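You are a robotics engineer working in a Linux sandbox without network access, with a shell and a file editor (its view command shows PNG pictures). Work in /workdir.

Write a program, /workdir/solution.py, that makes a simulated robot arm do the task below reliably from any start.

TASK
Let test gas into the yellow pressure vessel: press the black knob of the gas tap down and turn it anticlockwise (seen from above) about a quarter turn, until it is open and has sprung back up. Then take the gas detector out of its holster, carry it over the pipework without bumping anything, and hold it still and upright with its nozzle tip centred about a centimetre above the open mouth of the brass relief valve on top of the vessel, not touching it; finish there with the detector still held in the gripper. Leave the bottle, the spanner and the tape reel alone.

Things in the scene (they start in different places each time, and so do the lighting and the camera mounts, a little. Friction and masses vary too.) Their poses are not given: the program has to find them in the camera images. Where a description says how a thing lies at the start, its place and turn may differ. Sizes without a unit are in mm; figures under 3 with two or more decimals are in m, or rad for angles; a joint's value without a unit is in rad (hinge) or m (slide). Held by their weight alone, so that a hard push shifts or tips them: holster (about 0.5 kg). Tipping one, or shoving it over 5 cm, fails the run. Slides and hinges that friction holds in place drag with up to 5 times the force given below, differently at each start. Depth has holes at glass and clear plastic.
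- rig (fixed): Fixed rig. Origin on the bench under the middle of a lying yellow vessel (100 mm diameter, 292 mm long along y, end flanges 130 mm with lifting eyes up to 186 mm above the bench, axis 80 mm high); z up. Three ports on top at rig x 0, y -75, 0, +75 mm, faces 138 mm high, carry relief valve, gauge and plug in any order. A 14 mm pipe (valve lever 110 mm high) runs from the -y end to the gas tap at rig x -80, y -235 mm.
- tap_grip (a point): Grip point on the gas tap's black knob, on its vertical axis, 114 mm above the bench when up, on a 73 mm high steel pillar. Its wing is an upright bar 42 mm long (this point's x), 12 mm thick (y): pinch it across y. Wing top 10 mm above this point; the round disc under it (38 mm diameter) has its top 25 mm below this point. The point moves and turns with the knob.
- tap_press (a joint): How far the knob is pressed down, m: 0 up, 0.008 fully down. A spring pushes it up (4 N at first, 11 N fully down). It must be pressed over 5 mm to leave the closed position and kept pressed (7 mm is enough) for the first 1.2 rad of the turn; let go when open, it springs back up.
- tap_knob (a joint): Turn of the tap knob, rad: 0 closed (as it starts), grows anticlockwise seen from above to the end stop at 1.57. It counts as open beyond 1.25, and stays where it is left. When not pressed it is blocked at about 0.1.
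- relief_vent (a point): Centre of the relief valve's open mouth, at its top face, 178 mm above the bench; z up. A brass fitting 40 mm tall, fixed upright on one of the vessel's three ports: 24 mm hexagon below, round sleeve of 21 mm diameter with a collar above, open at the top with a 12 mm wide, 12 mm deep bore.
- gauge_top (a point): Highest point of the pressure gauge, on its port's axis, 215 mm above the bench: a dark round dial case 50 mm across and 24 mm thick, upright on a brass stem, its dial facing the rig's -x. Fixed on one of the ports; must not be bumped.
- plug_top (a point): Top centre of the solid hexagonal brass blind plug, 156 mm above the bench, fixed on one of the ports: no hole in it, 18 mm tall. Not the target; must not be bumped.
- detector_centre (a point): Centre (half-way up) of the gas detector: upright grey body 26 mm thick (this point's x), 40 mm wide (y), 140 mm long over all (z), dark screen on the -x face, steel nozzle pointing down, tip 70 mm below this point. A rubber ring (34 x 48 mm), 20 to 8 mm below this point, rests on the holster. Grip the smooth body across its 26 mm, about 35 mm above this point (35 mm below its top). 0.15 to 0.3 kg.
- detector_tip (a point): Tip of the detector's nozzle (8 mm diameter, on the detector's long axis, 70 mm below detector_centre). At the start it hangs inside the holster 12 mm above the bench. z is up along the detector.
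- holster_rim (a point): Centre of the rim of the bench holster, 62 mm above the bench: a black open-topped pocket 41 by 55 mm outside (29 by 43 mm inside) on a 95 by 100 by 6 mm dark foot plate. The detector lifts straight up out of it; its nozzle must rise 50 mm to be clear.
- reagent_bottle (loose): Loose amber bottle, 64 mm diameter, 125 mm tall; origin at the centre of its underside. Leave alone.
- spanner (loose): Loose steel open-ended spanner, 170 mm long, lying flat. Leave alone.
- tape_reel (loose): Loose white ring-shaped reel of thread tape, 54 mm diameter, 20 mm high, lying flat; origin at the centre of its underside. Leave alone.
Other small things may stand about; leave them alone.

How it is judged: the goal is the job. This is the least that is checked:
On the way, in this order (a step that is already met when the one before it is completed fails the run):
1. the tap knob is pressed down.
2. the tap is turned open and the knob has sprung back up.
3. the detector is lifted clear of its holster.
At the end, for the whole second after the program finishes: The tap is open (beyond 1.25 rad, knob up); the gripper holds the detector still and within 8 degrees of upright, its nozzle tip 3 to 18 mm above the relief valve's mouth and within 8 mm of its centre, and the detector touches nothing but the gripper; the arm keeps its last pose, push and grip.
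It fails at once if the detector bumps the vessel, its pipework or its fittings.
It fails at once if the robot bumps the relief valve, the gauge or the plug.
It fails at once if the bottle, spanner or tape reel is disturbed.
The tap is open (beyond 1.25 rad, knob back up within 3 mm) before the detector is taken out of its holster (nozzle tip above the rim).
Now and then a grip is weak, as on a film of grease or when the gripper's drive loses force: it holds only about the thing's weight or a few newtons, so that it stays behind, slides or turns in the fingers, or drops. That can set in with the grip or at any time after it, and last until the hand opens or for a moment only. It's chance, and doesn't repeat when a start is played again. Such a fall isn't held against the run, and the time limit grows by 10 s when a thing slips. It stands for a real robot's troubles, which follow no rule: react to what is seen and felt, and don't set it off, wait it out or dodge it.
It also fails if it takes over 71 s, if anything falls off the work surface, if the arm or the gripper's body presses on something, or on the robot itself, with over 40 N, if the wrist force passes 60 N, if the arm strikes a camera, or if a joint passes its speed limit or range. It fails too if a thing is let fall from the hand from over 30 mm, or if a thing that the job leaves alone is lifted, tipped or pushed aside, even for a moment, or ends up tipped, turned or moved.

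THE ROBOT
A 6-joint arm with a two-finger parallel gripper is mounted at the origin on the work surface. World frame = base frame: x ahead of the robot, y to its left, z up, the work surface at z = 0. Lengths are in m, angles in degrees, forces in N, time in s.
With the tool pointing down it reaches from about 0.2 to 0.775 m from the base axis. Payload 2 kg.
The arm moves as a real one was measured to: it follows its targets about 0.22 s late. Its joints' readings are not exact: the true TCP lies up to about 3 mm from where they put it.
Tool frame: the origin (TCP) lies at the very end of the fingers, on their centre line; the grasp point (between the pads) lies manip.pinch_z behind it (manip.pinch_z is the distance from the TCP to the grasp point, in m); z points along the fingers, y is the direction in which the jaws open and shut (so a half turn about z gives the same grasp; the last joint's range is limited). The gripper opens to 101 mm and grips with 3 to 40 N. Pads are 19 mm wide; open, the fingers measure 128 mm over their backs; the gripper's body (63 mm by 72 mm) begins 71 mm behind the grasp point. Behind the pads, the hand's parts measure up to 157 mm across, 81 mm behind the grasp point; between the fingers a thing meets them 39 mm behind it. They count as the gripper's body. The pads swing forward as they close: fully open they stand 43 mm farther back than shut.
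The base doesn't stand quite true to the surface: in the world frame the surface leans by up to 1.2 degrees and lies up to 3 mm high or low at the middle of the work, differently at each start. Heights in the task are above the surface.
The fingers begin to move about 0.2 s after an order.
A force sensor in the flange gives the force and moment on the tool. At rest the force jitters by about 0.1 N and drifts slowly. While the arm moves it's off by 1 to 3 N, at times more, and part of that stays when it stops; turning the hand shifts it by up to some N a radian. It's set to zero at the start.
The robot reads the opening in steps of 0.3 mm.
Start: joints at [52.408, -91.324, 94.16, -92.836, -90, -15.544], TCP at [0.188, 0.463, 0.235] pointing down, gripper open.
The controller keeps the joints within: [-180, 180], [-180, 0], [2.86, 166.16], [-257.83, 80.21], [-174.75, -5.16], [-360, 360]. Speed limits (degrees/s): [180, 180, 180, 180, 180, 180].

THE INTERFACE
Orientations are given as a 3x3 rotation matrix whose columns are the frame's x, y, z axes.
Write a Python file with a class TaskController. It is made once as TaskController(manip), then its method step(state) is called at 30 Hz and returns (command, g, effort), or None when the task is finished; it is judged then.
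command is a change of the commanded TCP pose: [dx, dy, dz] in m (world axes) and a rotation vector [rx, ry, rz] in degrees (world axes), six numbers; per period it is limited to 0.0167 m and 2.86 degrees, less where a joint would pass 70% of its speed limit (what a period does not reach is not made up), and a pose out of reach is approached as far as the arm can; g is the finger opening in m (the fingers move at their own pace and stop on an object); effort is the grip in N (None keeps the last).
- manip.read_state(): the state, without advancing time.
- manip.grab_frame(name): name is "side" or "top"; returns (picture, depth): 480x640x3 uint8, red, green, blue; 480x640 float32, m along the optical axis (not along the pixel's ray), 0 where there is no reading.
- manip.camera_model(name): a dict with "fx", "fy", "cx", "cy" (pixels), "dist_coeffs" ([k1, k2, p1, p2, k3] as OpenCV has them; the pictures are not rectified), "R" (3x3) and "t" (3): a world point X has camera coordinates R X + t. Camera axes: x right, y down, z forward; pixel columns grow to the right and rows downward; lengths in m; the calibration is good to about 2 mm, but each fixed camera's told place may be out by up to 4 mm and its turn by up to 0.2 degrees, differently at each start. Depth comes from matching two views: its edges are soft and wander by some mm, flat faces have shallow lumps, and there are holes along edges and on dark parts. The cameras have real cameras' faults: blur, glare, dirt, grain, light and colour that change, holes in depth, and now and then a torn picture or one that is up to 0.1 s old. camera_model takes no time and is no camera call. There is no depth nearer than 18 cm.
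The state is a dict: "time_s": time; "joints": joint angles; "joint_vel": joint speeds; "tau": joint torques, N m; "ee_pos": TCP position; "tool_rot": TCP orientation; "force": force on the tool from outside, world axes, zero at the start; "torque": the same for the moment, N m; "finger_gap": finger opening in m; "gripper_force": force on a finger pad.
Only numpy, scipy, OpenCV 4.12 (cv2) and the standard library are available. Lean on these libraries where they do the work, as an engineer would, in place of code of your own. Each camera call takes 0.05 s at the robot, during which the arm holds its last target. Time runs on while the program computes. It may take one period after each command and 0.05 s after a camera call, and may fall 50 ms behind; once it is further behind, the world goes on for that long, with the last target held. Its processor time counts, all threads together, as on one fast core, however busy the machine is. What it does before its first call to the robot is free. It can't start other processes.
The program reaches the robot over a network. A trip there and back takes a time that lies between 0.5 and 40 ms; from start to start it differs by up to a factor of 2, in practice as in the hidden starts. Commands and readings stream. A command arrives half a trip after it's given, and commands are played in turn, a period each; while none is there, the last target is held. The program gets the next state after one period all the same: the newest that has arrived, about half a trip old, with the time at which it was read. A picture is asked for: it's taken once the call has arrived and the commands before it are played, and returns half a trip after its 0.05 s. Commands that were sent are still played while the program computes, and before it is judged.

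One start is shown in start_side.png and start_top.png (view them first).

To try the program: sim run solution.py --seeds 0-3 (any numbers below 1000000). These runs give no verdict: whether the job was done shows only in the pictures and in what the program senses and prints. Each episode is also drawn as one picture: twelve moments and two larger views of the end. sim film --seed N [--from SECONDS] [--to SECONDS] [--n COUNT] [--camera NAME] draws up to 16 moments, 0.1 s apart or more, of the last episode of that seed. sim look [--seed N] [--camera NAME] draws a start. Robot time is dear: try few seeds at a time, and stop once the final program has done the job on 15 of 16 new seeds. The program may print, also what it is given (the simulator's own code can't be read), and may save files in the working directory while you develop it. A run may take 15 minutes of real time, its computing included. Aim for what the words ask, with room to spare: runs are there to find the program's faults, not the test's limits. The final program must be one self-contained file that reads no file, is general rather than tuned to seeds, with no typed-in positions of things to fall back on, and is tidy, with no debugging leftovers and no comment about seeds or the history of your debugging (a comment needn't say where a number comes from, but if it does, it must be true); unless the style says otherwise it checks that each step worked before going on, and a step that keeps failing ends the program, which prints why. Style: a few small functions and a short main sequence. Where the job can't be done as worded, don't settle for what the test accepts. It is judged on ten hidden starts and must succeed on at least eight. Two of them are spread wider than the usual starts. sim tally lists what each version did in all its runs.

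```bash
cd /workdir; ls -la; sim --help; nproc
```

View /workdir/start_side.png

View /workdir/start_top.png

```text
total 660
drwxr-xr-x  3 agent agent   4096 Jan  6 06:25 .
drwxr-xr-x 23 root  root    4096 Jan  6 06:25 ..
drwxr-xr-x  2 agent agent   4096 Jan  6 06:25 pics
-rw-r--r--  1 agent agent 354648 Jan  1  1970 start_side.png
-rw-r--r--  1 agent agent 305034 Jan  1  1970 start_top.png
usage: sim [-h] {run,look,film,tally} ...

positional arguments:
  {run,look,film,tally}

options:
  -h, --help            show this help message and exit
4
```

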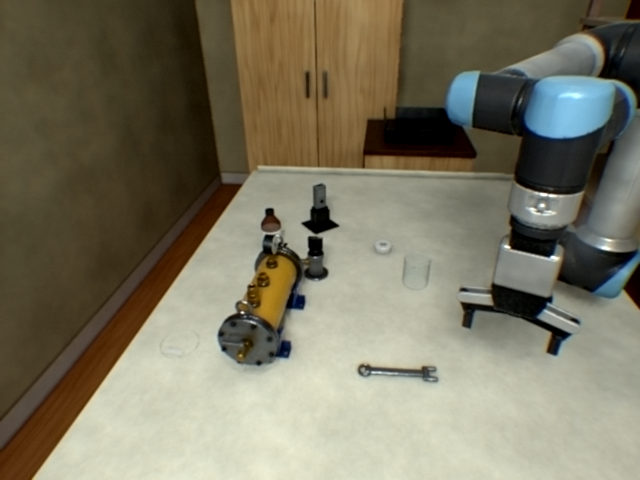

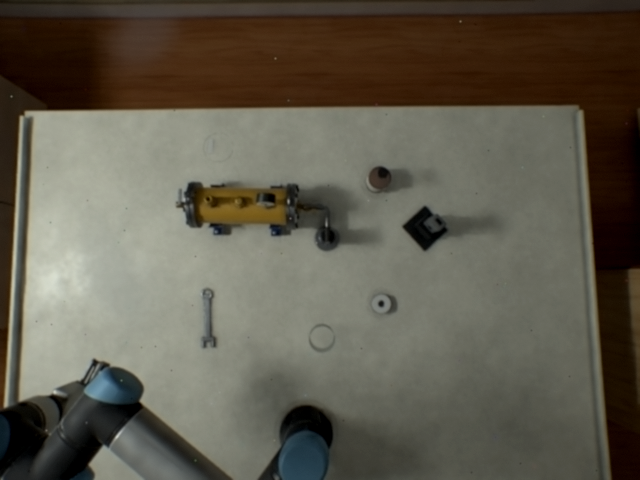

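```bash
cd /workdir; for c in run look film tally; do sim $c --help; done; ls pics; python3 -c "import cv2,scipy,numpy;print(cv2.__version__,scipy.__version__,numpy.__version__)"; python3 -c "import matplotlib"; sim tally
```

```text
usage: sim run [-h] [--seeds SEEDS] [--film] program

positional arguments:
  program

options:
  -h, --help     show this help message and exit
  --seeds SEEDS
  --film
usage: sim look [-h] [--seed SEED] [--camera CAMERA]

options:
  -h, --help       show this help message and exit
  --seed SEED
  --camera CAMERA
usage: sim film [-h] [--seed SEED] [--from START] [--to STOP] [--n N]
                [--camera CAMERA]

options:
  -h, --help       show this help message and exit
  --seed SEED
  --from START
  --to STOP
  --n N
  --camera CAMERA
usage: sim tally [-h] [program]

positional arguments:
  program

options:
  -h, --help  show this help message and exit
4.12.0 1.16.1 2.3.5
no runs yet
Traceback (most recent call last):
  File "<string>", line 1, in <module>
    import matplotlib
ModuleNotFoundError: No module named 'matplotlib'
```

```bash
cd /workdir; mkdir -p data; cat > cap.py <<'E'
import numpy as np, pickle, time, os
class TaskController:
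    def __init__(s, m):
        s.m=m
    def step(s, st):
        m=s.m
        d={'st':st,'pz':m.pinch_z}
        for c in('top','side'):
            d[c]=[m.grab_frame(c) for i in range(5)]
            d[c+'_m']=m.camera_model(c)
        n=len(os.listdir('data'))
        fn='data/cap_%s.pkl'%time.time_ns()
        pickle.dump(d,open(fn,'wb'))
        print(fn,m.pinch_z,st,d['top_m'],d['side_m'],m.read_state()['time_s'])
        return None
E
sim run cap.py --seeds 0; ls data pics
```

```text
seed 0: ran (1.98 s)
  peaks (forces smoothed over 0.04 s; joint_speed as a share of its limit): {'wrist_N': 0.02, 'joint_speed': 0.0}
  printed:
    data/cap_1799216779414899278.pkl 0.015 {'time_s': 0.0, 'joints': array([ 52.40776197, -91.32443052,  94.1619467 , -92.83635155,
           -90.00021046, -15.546866  ]), 'joint_vel': array([ 0.08013279, -0.02750091, -0.09721184, -0.06220483, -0.07335291,
           -0.0191546 ]), 'tau': array([-1.15162586e-02, -2.17937217e+01, -2.24921486e+01, -2.40252247e+00,
           -1.77582981e-02,  6.47514107e-03]), 'ee_pos': array([0.18767179, 0.46342159, 0.23498195]), 'tool_rot': array([[ 3.75340705e-01,  9.26886916e-01, -9.48956780e-06],
           [ 9.26886916e-01, -3.75340705e-01, -1.83471831e-05],
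           [-2.05675851e-05, -1.90931158e-06, -1.00000000e+00]]), 'force': array([0., 0., 0.]), 'torque': array([-3.52908467e-05, -4.96553488e-04,  3.00370369e-04]), 'gripper_force': 0.0, 'finger_gap': 0.100776} {'fx': 436.02666666666664, 'fy': 436.02666666666664, 'cx': 319.5, 'cy': 239.5, 'dist_coeffs': array([-0.05,  0.06,  0.  ,  0.  ,  0.  ]), 'R': array([[-0.00593048, -0.99994338, -0.00883603],
           [-0.99639125,  0.00665714, -0.0846177 ],
           [ 0.08467173,  0.00830232, -0.99637431]]), 't': array([-0.04243935,  0.5354328 ,  1.24121993])} {'fx': 425.88, 'fy': 425.88, 'cx': 319.5, 'cy': 239.5, 'dist_coeffs': array([-0.05,  0.06,  0.  ,  0.  ,  0.  ]), 'R': array([[-0.9875832 , -0.15636713,  0.01512408],
           [-0.09125742,  0.49265816, -0.86542476],
           [ 0.12787298, -0.85605915, -0.50081058]]), 't': array([0.51141432, 0.19556031, 1.11270779])} 0.675
1 run
data:
cap_1799216779414899278.pkl

pics:
```

```bash
cd /workdir; sim run cap.py --seeds 1-15 | grep -o 'seed.*\|data/cap[^ ]*' | paste - - > map.txt; cat map.txt; python3 - <<'E'
import os,re,glob
f=sorted(glob.glob('data/cap_*'))
os.rename(f[0],'data/s0.pkl')
for l in open('map.txt'):
    s=re.search(r'seed (\d+)',l).group(1); os.rename(re.search(r'data/\S+',l).group(0),f'data/s{s}.pkl')
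E
cat > v1.py <<'E'
import pickle,numpy as np,cv2
for c in('top','side'):
    ims=[]
    for s in range(16):
        d=pickle.load(open(f'data/s{s}.pkl','rb'))
        im=d[c][0][0][...,::-1].copy()
        im=im[60:420,80:560]
        ims.append(im)
        m=d[c+'_m'];print(c,s,np.round(-m['R'].T@m['t'],3),round(m['fx']))
    cv2.imwrite(f'all_{c}.png',np.vstack([np.hstack(ims[i:i+4]) for i in range(0,16,4)]))
E
python3 v1.py
```

View /workdir/all_top.png

View /workdir/all_side.png

```text
seed 1: ran (1.99 s)	data/cap_1799216834693882783.pkl
seed 2: ran (2.01 s)	data/cap_1799216833180666981.pkl
seed 3: ran (1.97 s)	data/cap_1799216827618617476.pkl
seed 4: ran (2.02 s, 0.07 s of it while the program computed)	data/cap_1799216829939395739.pkl
seed 5: ran (1.97 s)	data/cap_1799216859441747178.pkl
seed 6: ran (2.05 s)	data/cap_1799216859768205839.pkl
seed 7: ran (2.02 s)	data/cap_1799216862588436173.pkl
seed 8: ran (2.02 s)	data/cap_1799216864140329368.pkl
seed 9: ran (2.02 s)	data/cap_1799216886607099080.pkl
seed 10: ran (1.99 s)	data/cap_1799216887053078480.pkl
seed 11: ran (1.97 s)	data/cap_1799216889560219031.pkl
seed 12: ran (2.04 s)	data/cap_1799216891800663660.pkl
seed 13: ran (2.03 s)	data/cap_1799216909836917886.pkl
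seed 14: ran (2.07 s)	data/cap_1799216911706895198.pkl
seed 15: ran (2.05 s)	data/cap_1799216913379372686.pkl
top 0 [ 0.428 -0.056  1.282] 436
top 1 [ 0.434 -0.031  1.303] 436
top 2 [ 0.418 -0.032  1.304] 436
top 3 [ 0.41  -0.039  1.302] 436
top 4 [ 0.429 -0.04   1.31 ] 436
top 5 [ 0.422 -0.042  1.292] 436
top 6 [ 0.468 -0.051  1.297] 436
top 7 [ 0.398 -0.061  1.285] 436
top 8 [ 0.453 -0.02   1.296] 436
top 9 [ 0.438 -0.024  1.306] 436
top 10 [ 0.466 -0.05   1.314] 436
top 11 [ 0.41  -0.031  1.308] 436
top 12 [ 0.415 -0.013  1.295] 436
top 13 [ 0.461 -0.042  1.308] 436
top 14 [ 0.431 -0.024  1.297] 436
top 15 [ 0.413 -0.047  1.303] 436
side 0 [0.381 0.936 0.719] 426
side 1 [0.392 0.959 0.72 ] 426
side 2 [0.373 0.951 0.753] 426
side 3 [0.346 0.962 0.705] 426
side 4 [0.404 0.935 0.735] 426
side 5 [0.364 0.943 0.74 ] 426
side 6 [0.392 0.94  0.725] 426
side 7 [0.356 0.927 0.74 ] 426
side 8 [0.401 0.948 0.741] 426
side 9 [0.404 0.965 0.722] 426
side 10 [0.408 0.956 0.753] 426
side 11 [0.381 0.947 0.735] 426
side 12 [0.354 0.969 0.726] 426
side 13 [0.375 0.947 0.741] 426
side 14 [0.365 0.946 0.714] 426
side 15 [0.373 0.943 0.747] 426
```

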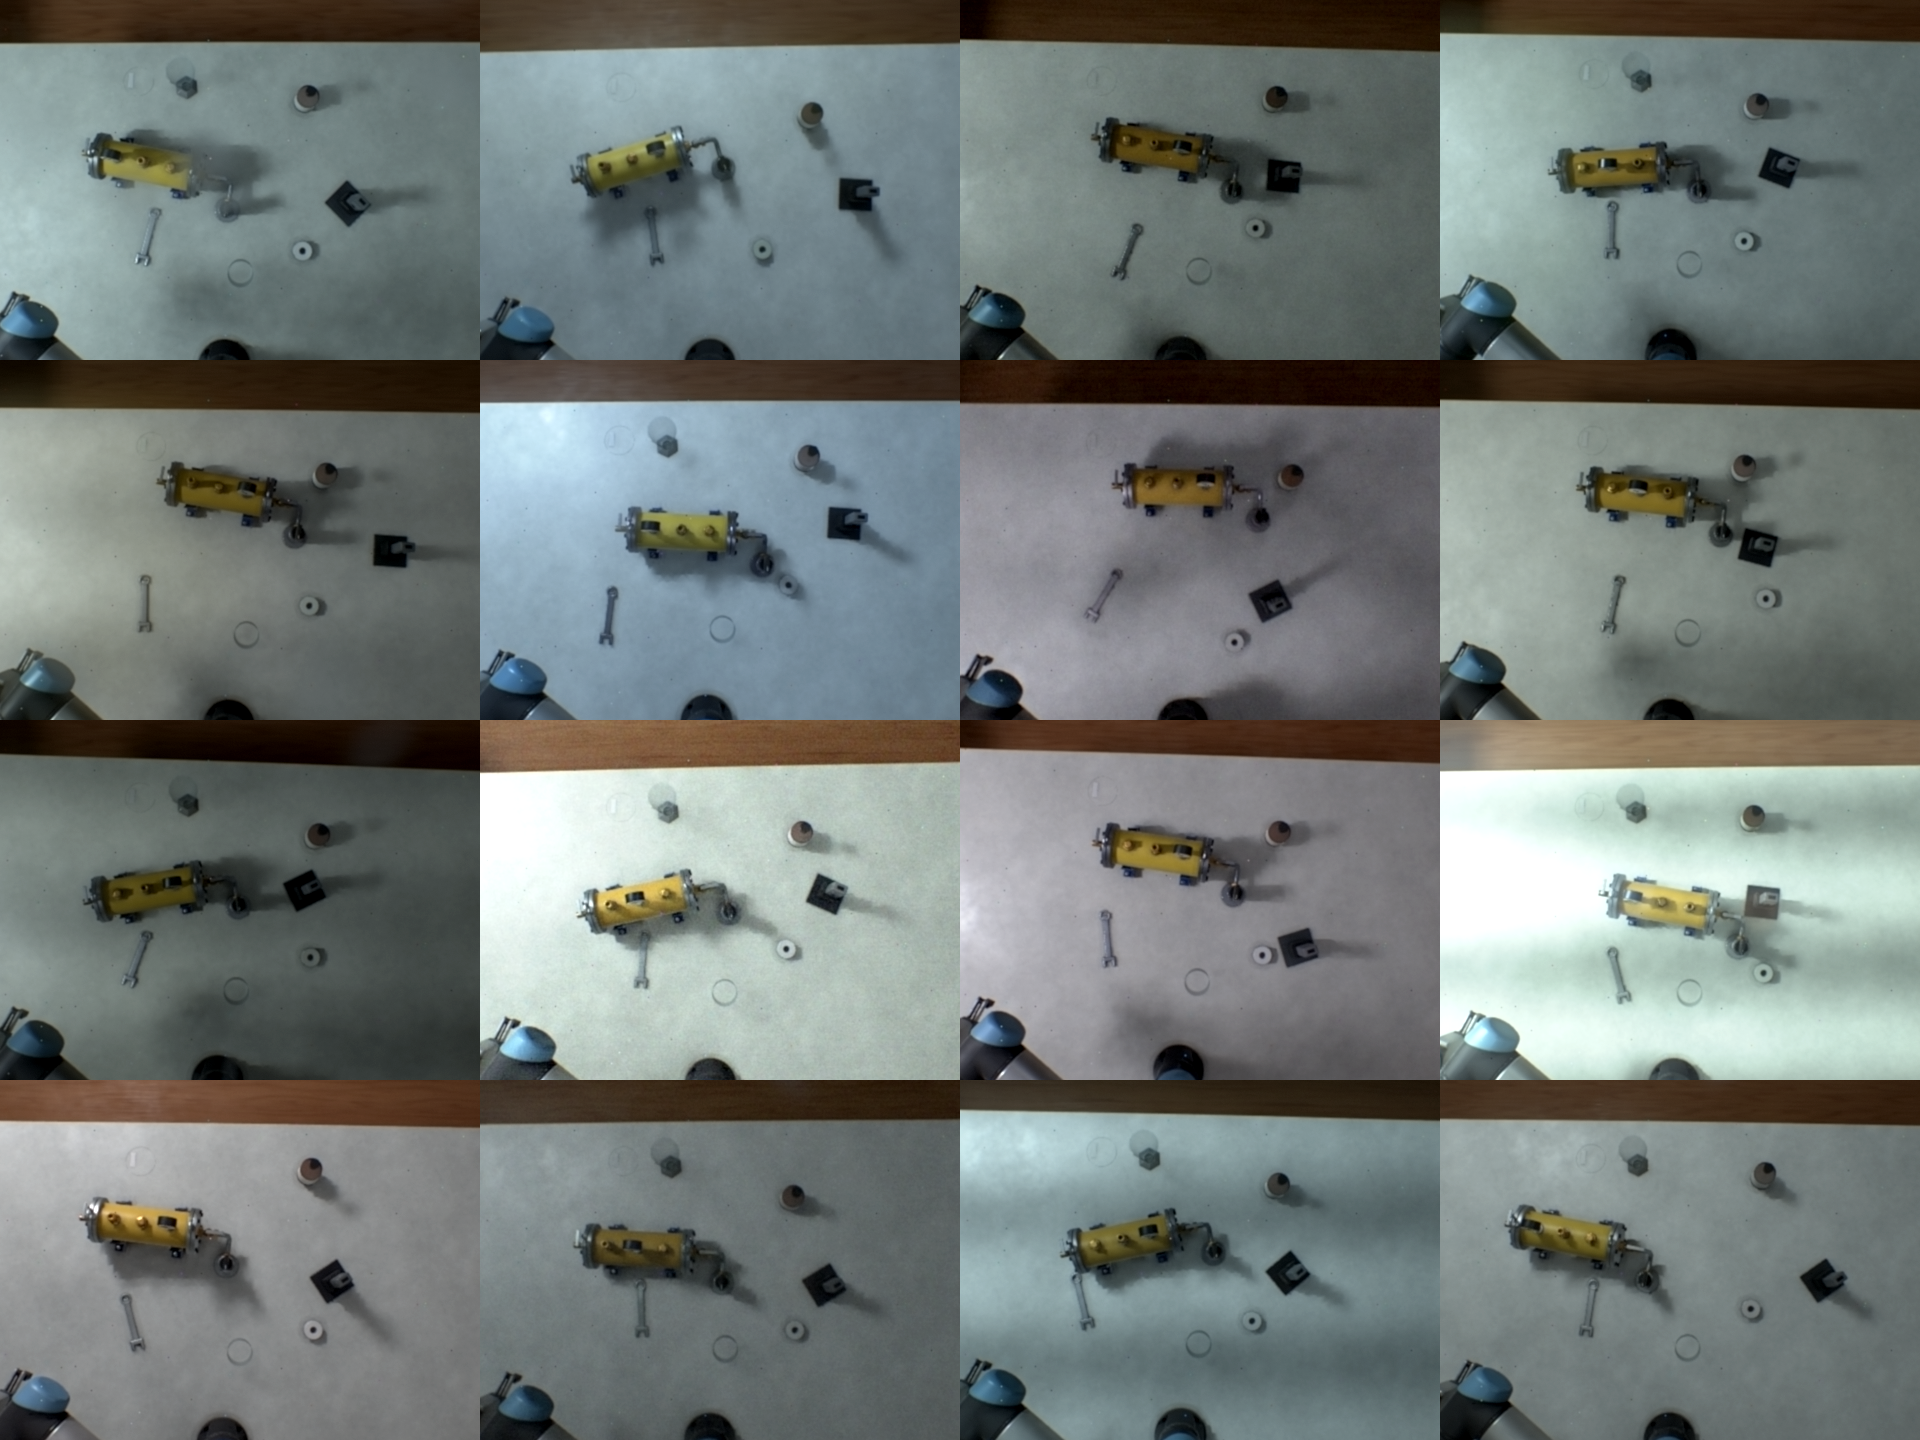

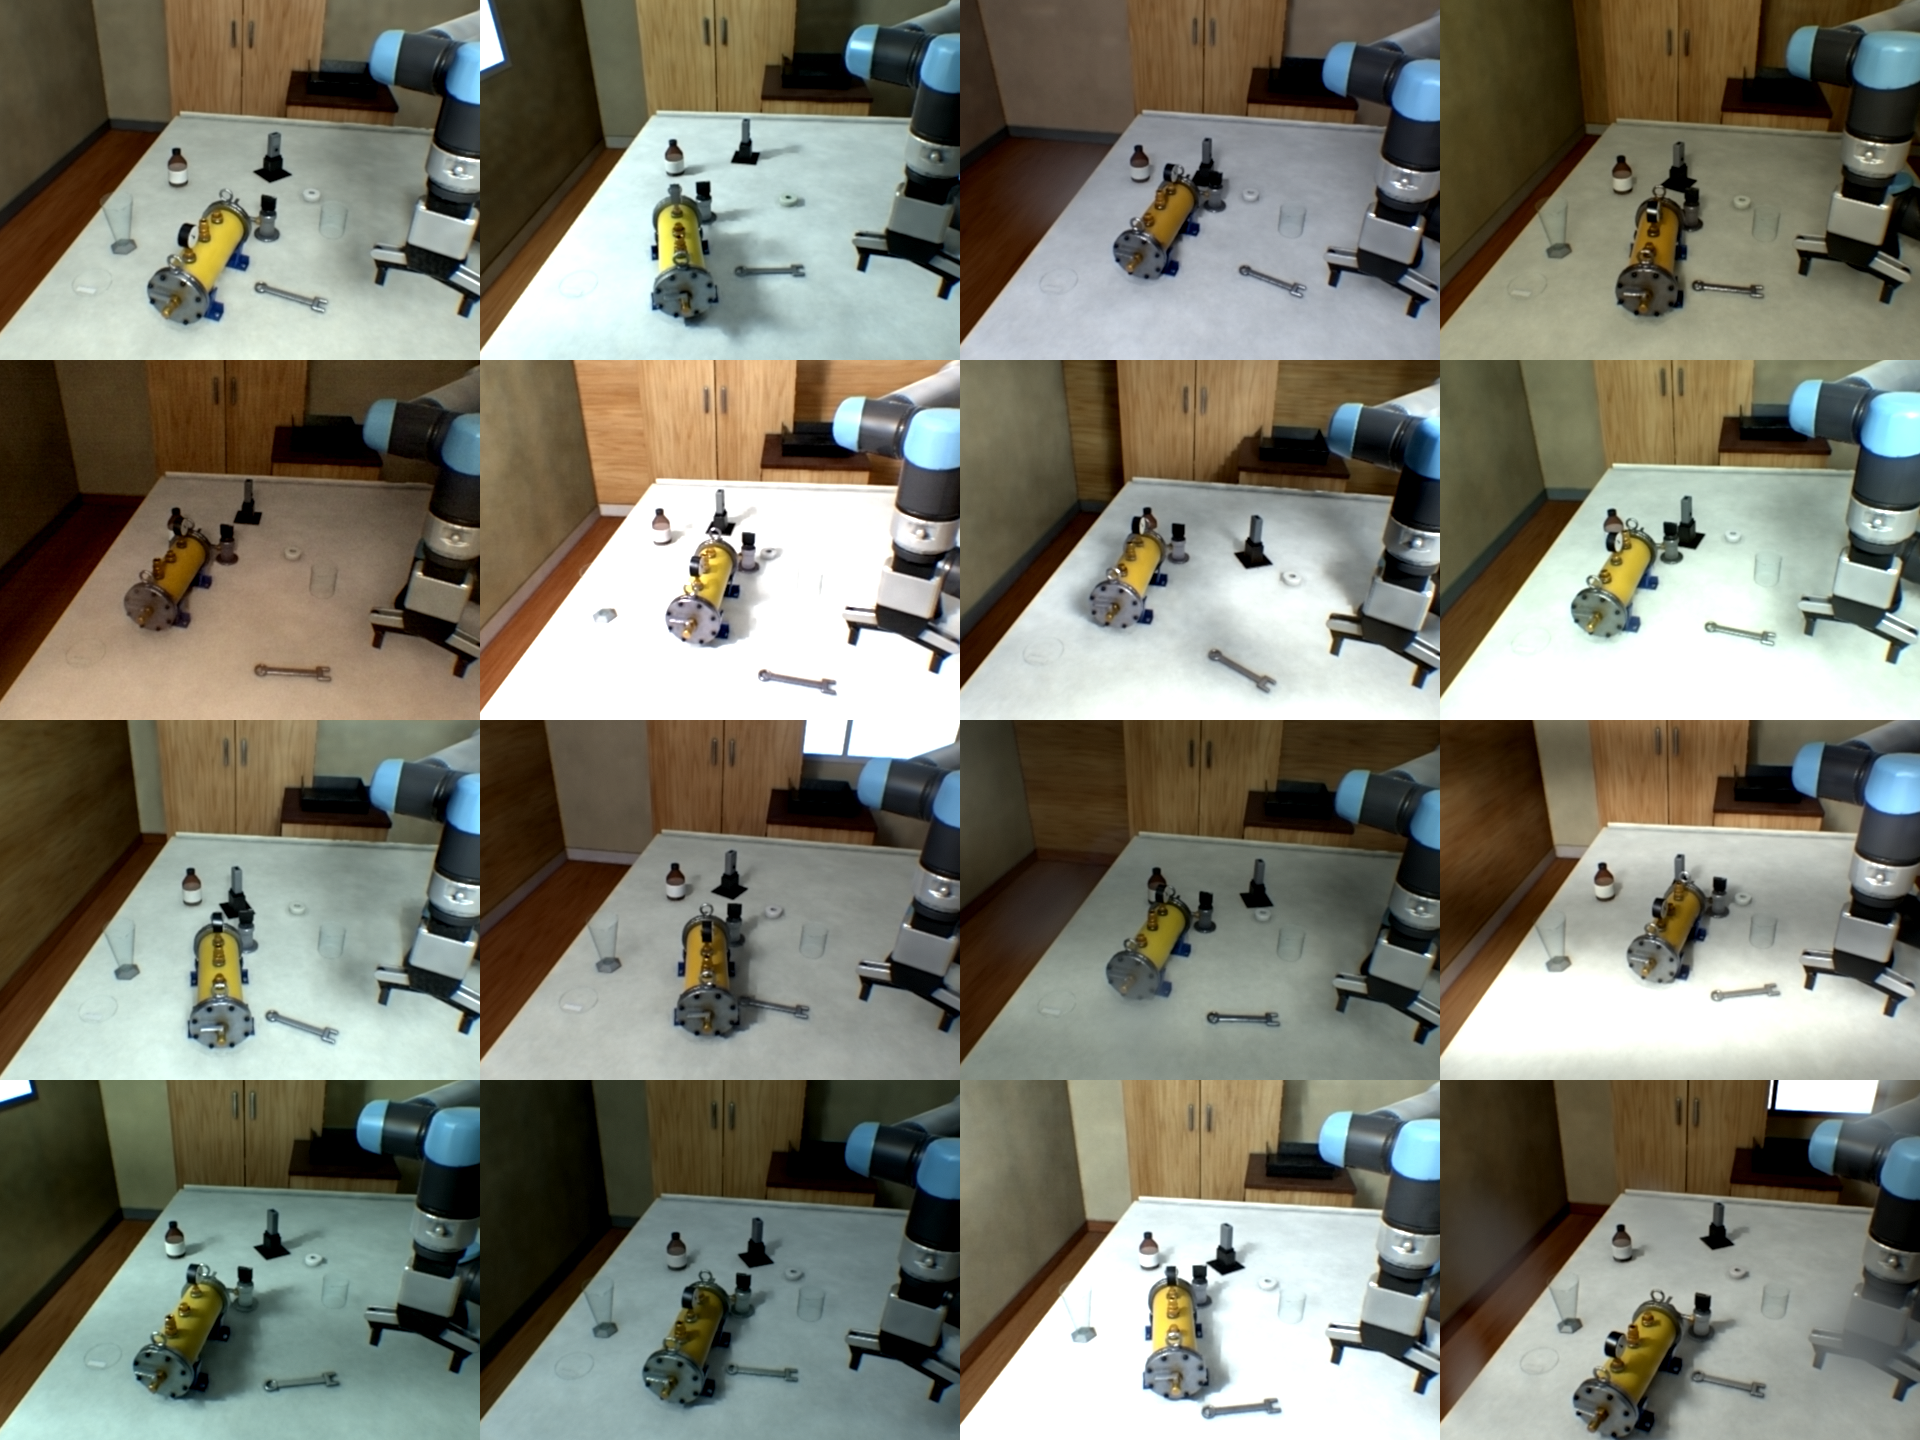

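```bash
cd /workdir; cat > lib.py <<'E'
import pickle,numpy as np,cv2
def load(s): return pickle.load(open(f'data/s{s}.pkl','rb'))
def rays(m):
    u,v=np.meshgrid(np.arange(640.),np.arange(480.))
    K=np.array([[m['fx'],0,m['cx']],[0,m['fy'],m['cy']],[0,0,1]])
    p=cv2.undistortPoints(np.stack([u,v],-1).reshape(-1,1,2),K,m['dist_coeffs']).reshape(480,640,2)
    return np.dstack([p,np.ones((480,640))])
def cloud(d,c):
    m=d[c+'_m'];D=np.stack([f[1] for f in d[c]]);D[D==0]=np.nan
    import warnings
    with warnings.catch_warnings():
        warnings.simplefilter('ignore');z=np.nanmedian(D,0)
    im=np.mean([f[0] for f in d[c]],0)
    return im,(rays(m)*z[...,None]-m['t'])@m['R']
def col(z,a,b):
    v=cv2.applyColorMap(np.clip((np.nan_to_num(z)-a)/(b-a)*255,0,255).astype('u1'),cv2.COLORMAP_TURBO);v[np.isnan(z)]=0;return v
E
cat > v2.py <<'E'
from lib import *
import sys
rows=[]
for s in map(int,sys.argv[2:]):
    d=load(s);c=sys.argv[1]
    im,P=cloud(d,c)
    sl=(slice(160,310),slice(150,480)) if c=='top' else (slice(170,380),slice(190,410))
    f=3 if c=='top' else 4
    a=cv2.resize((255*(im[sl][...,::-1]/255)**.7).astype('u1'),None,fx=f,fy=f,interpolation=cv2.INTER_CUBIC)
    b=cv2.resize(col(P[sl][...,2],-.02,.23),None,fx=f,fy=f,interpolation=cv2.INTER_NEAREST)
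    rows.append(np.hstack([a,b]))
cv2.imwrite(f'z_{c}.png',np.vstack(rows))
E
python3 v2.py top 0 2 7 11; python3 v2.py side 0 7
```

View /workdir/z_top.png

View /workdir/z_side.png

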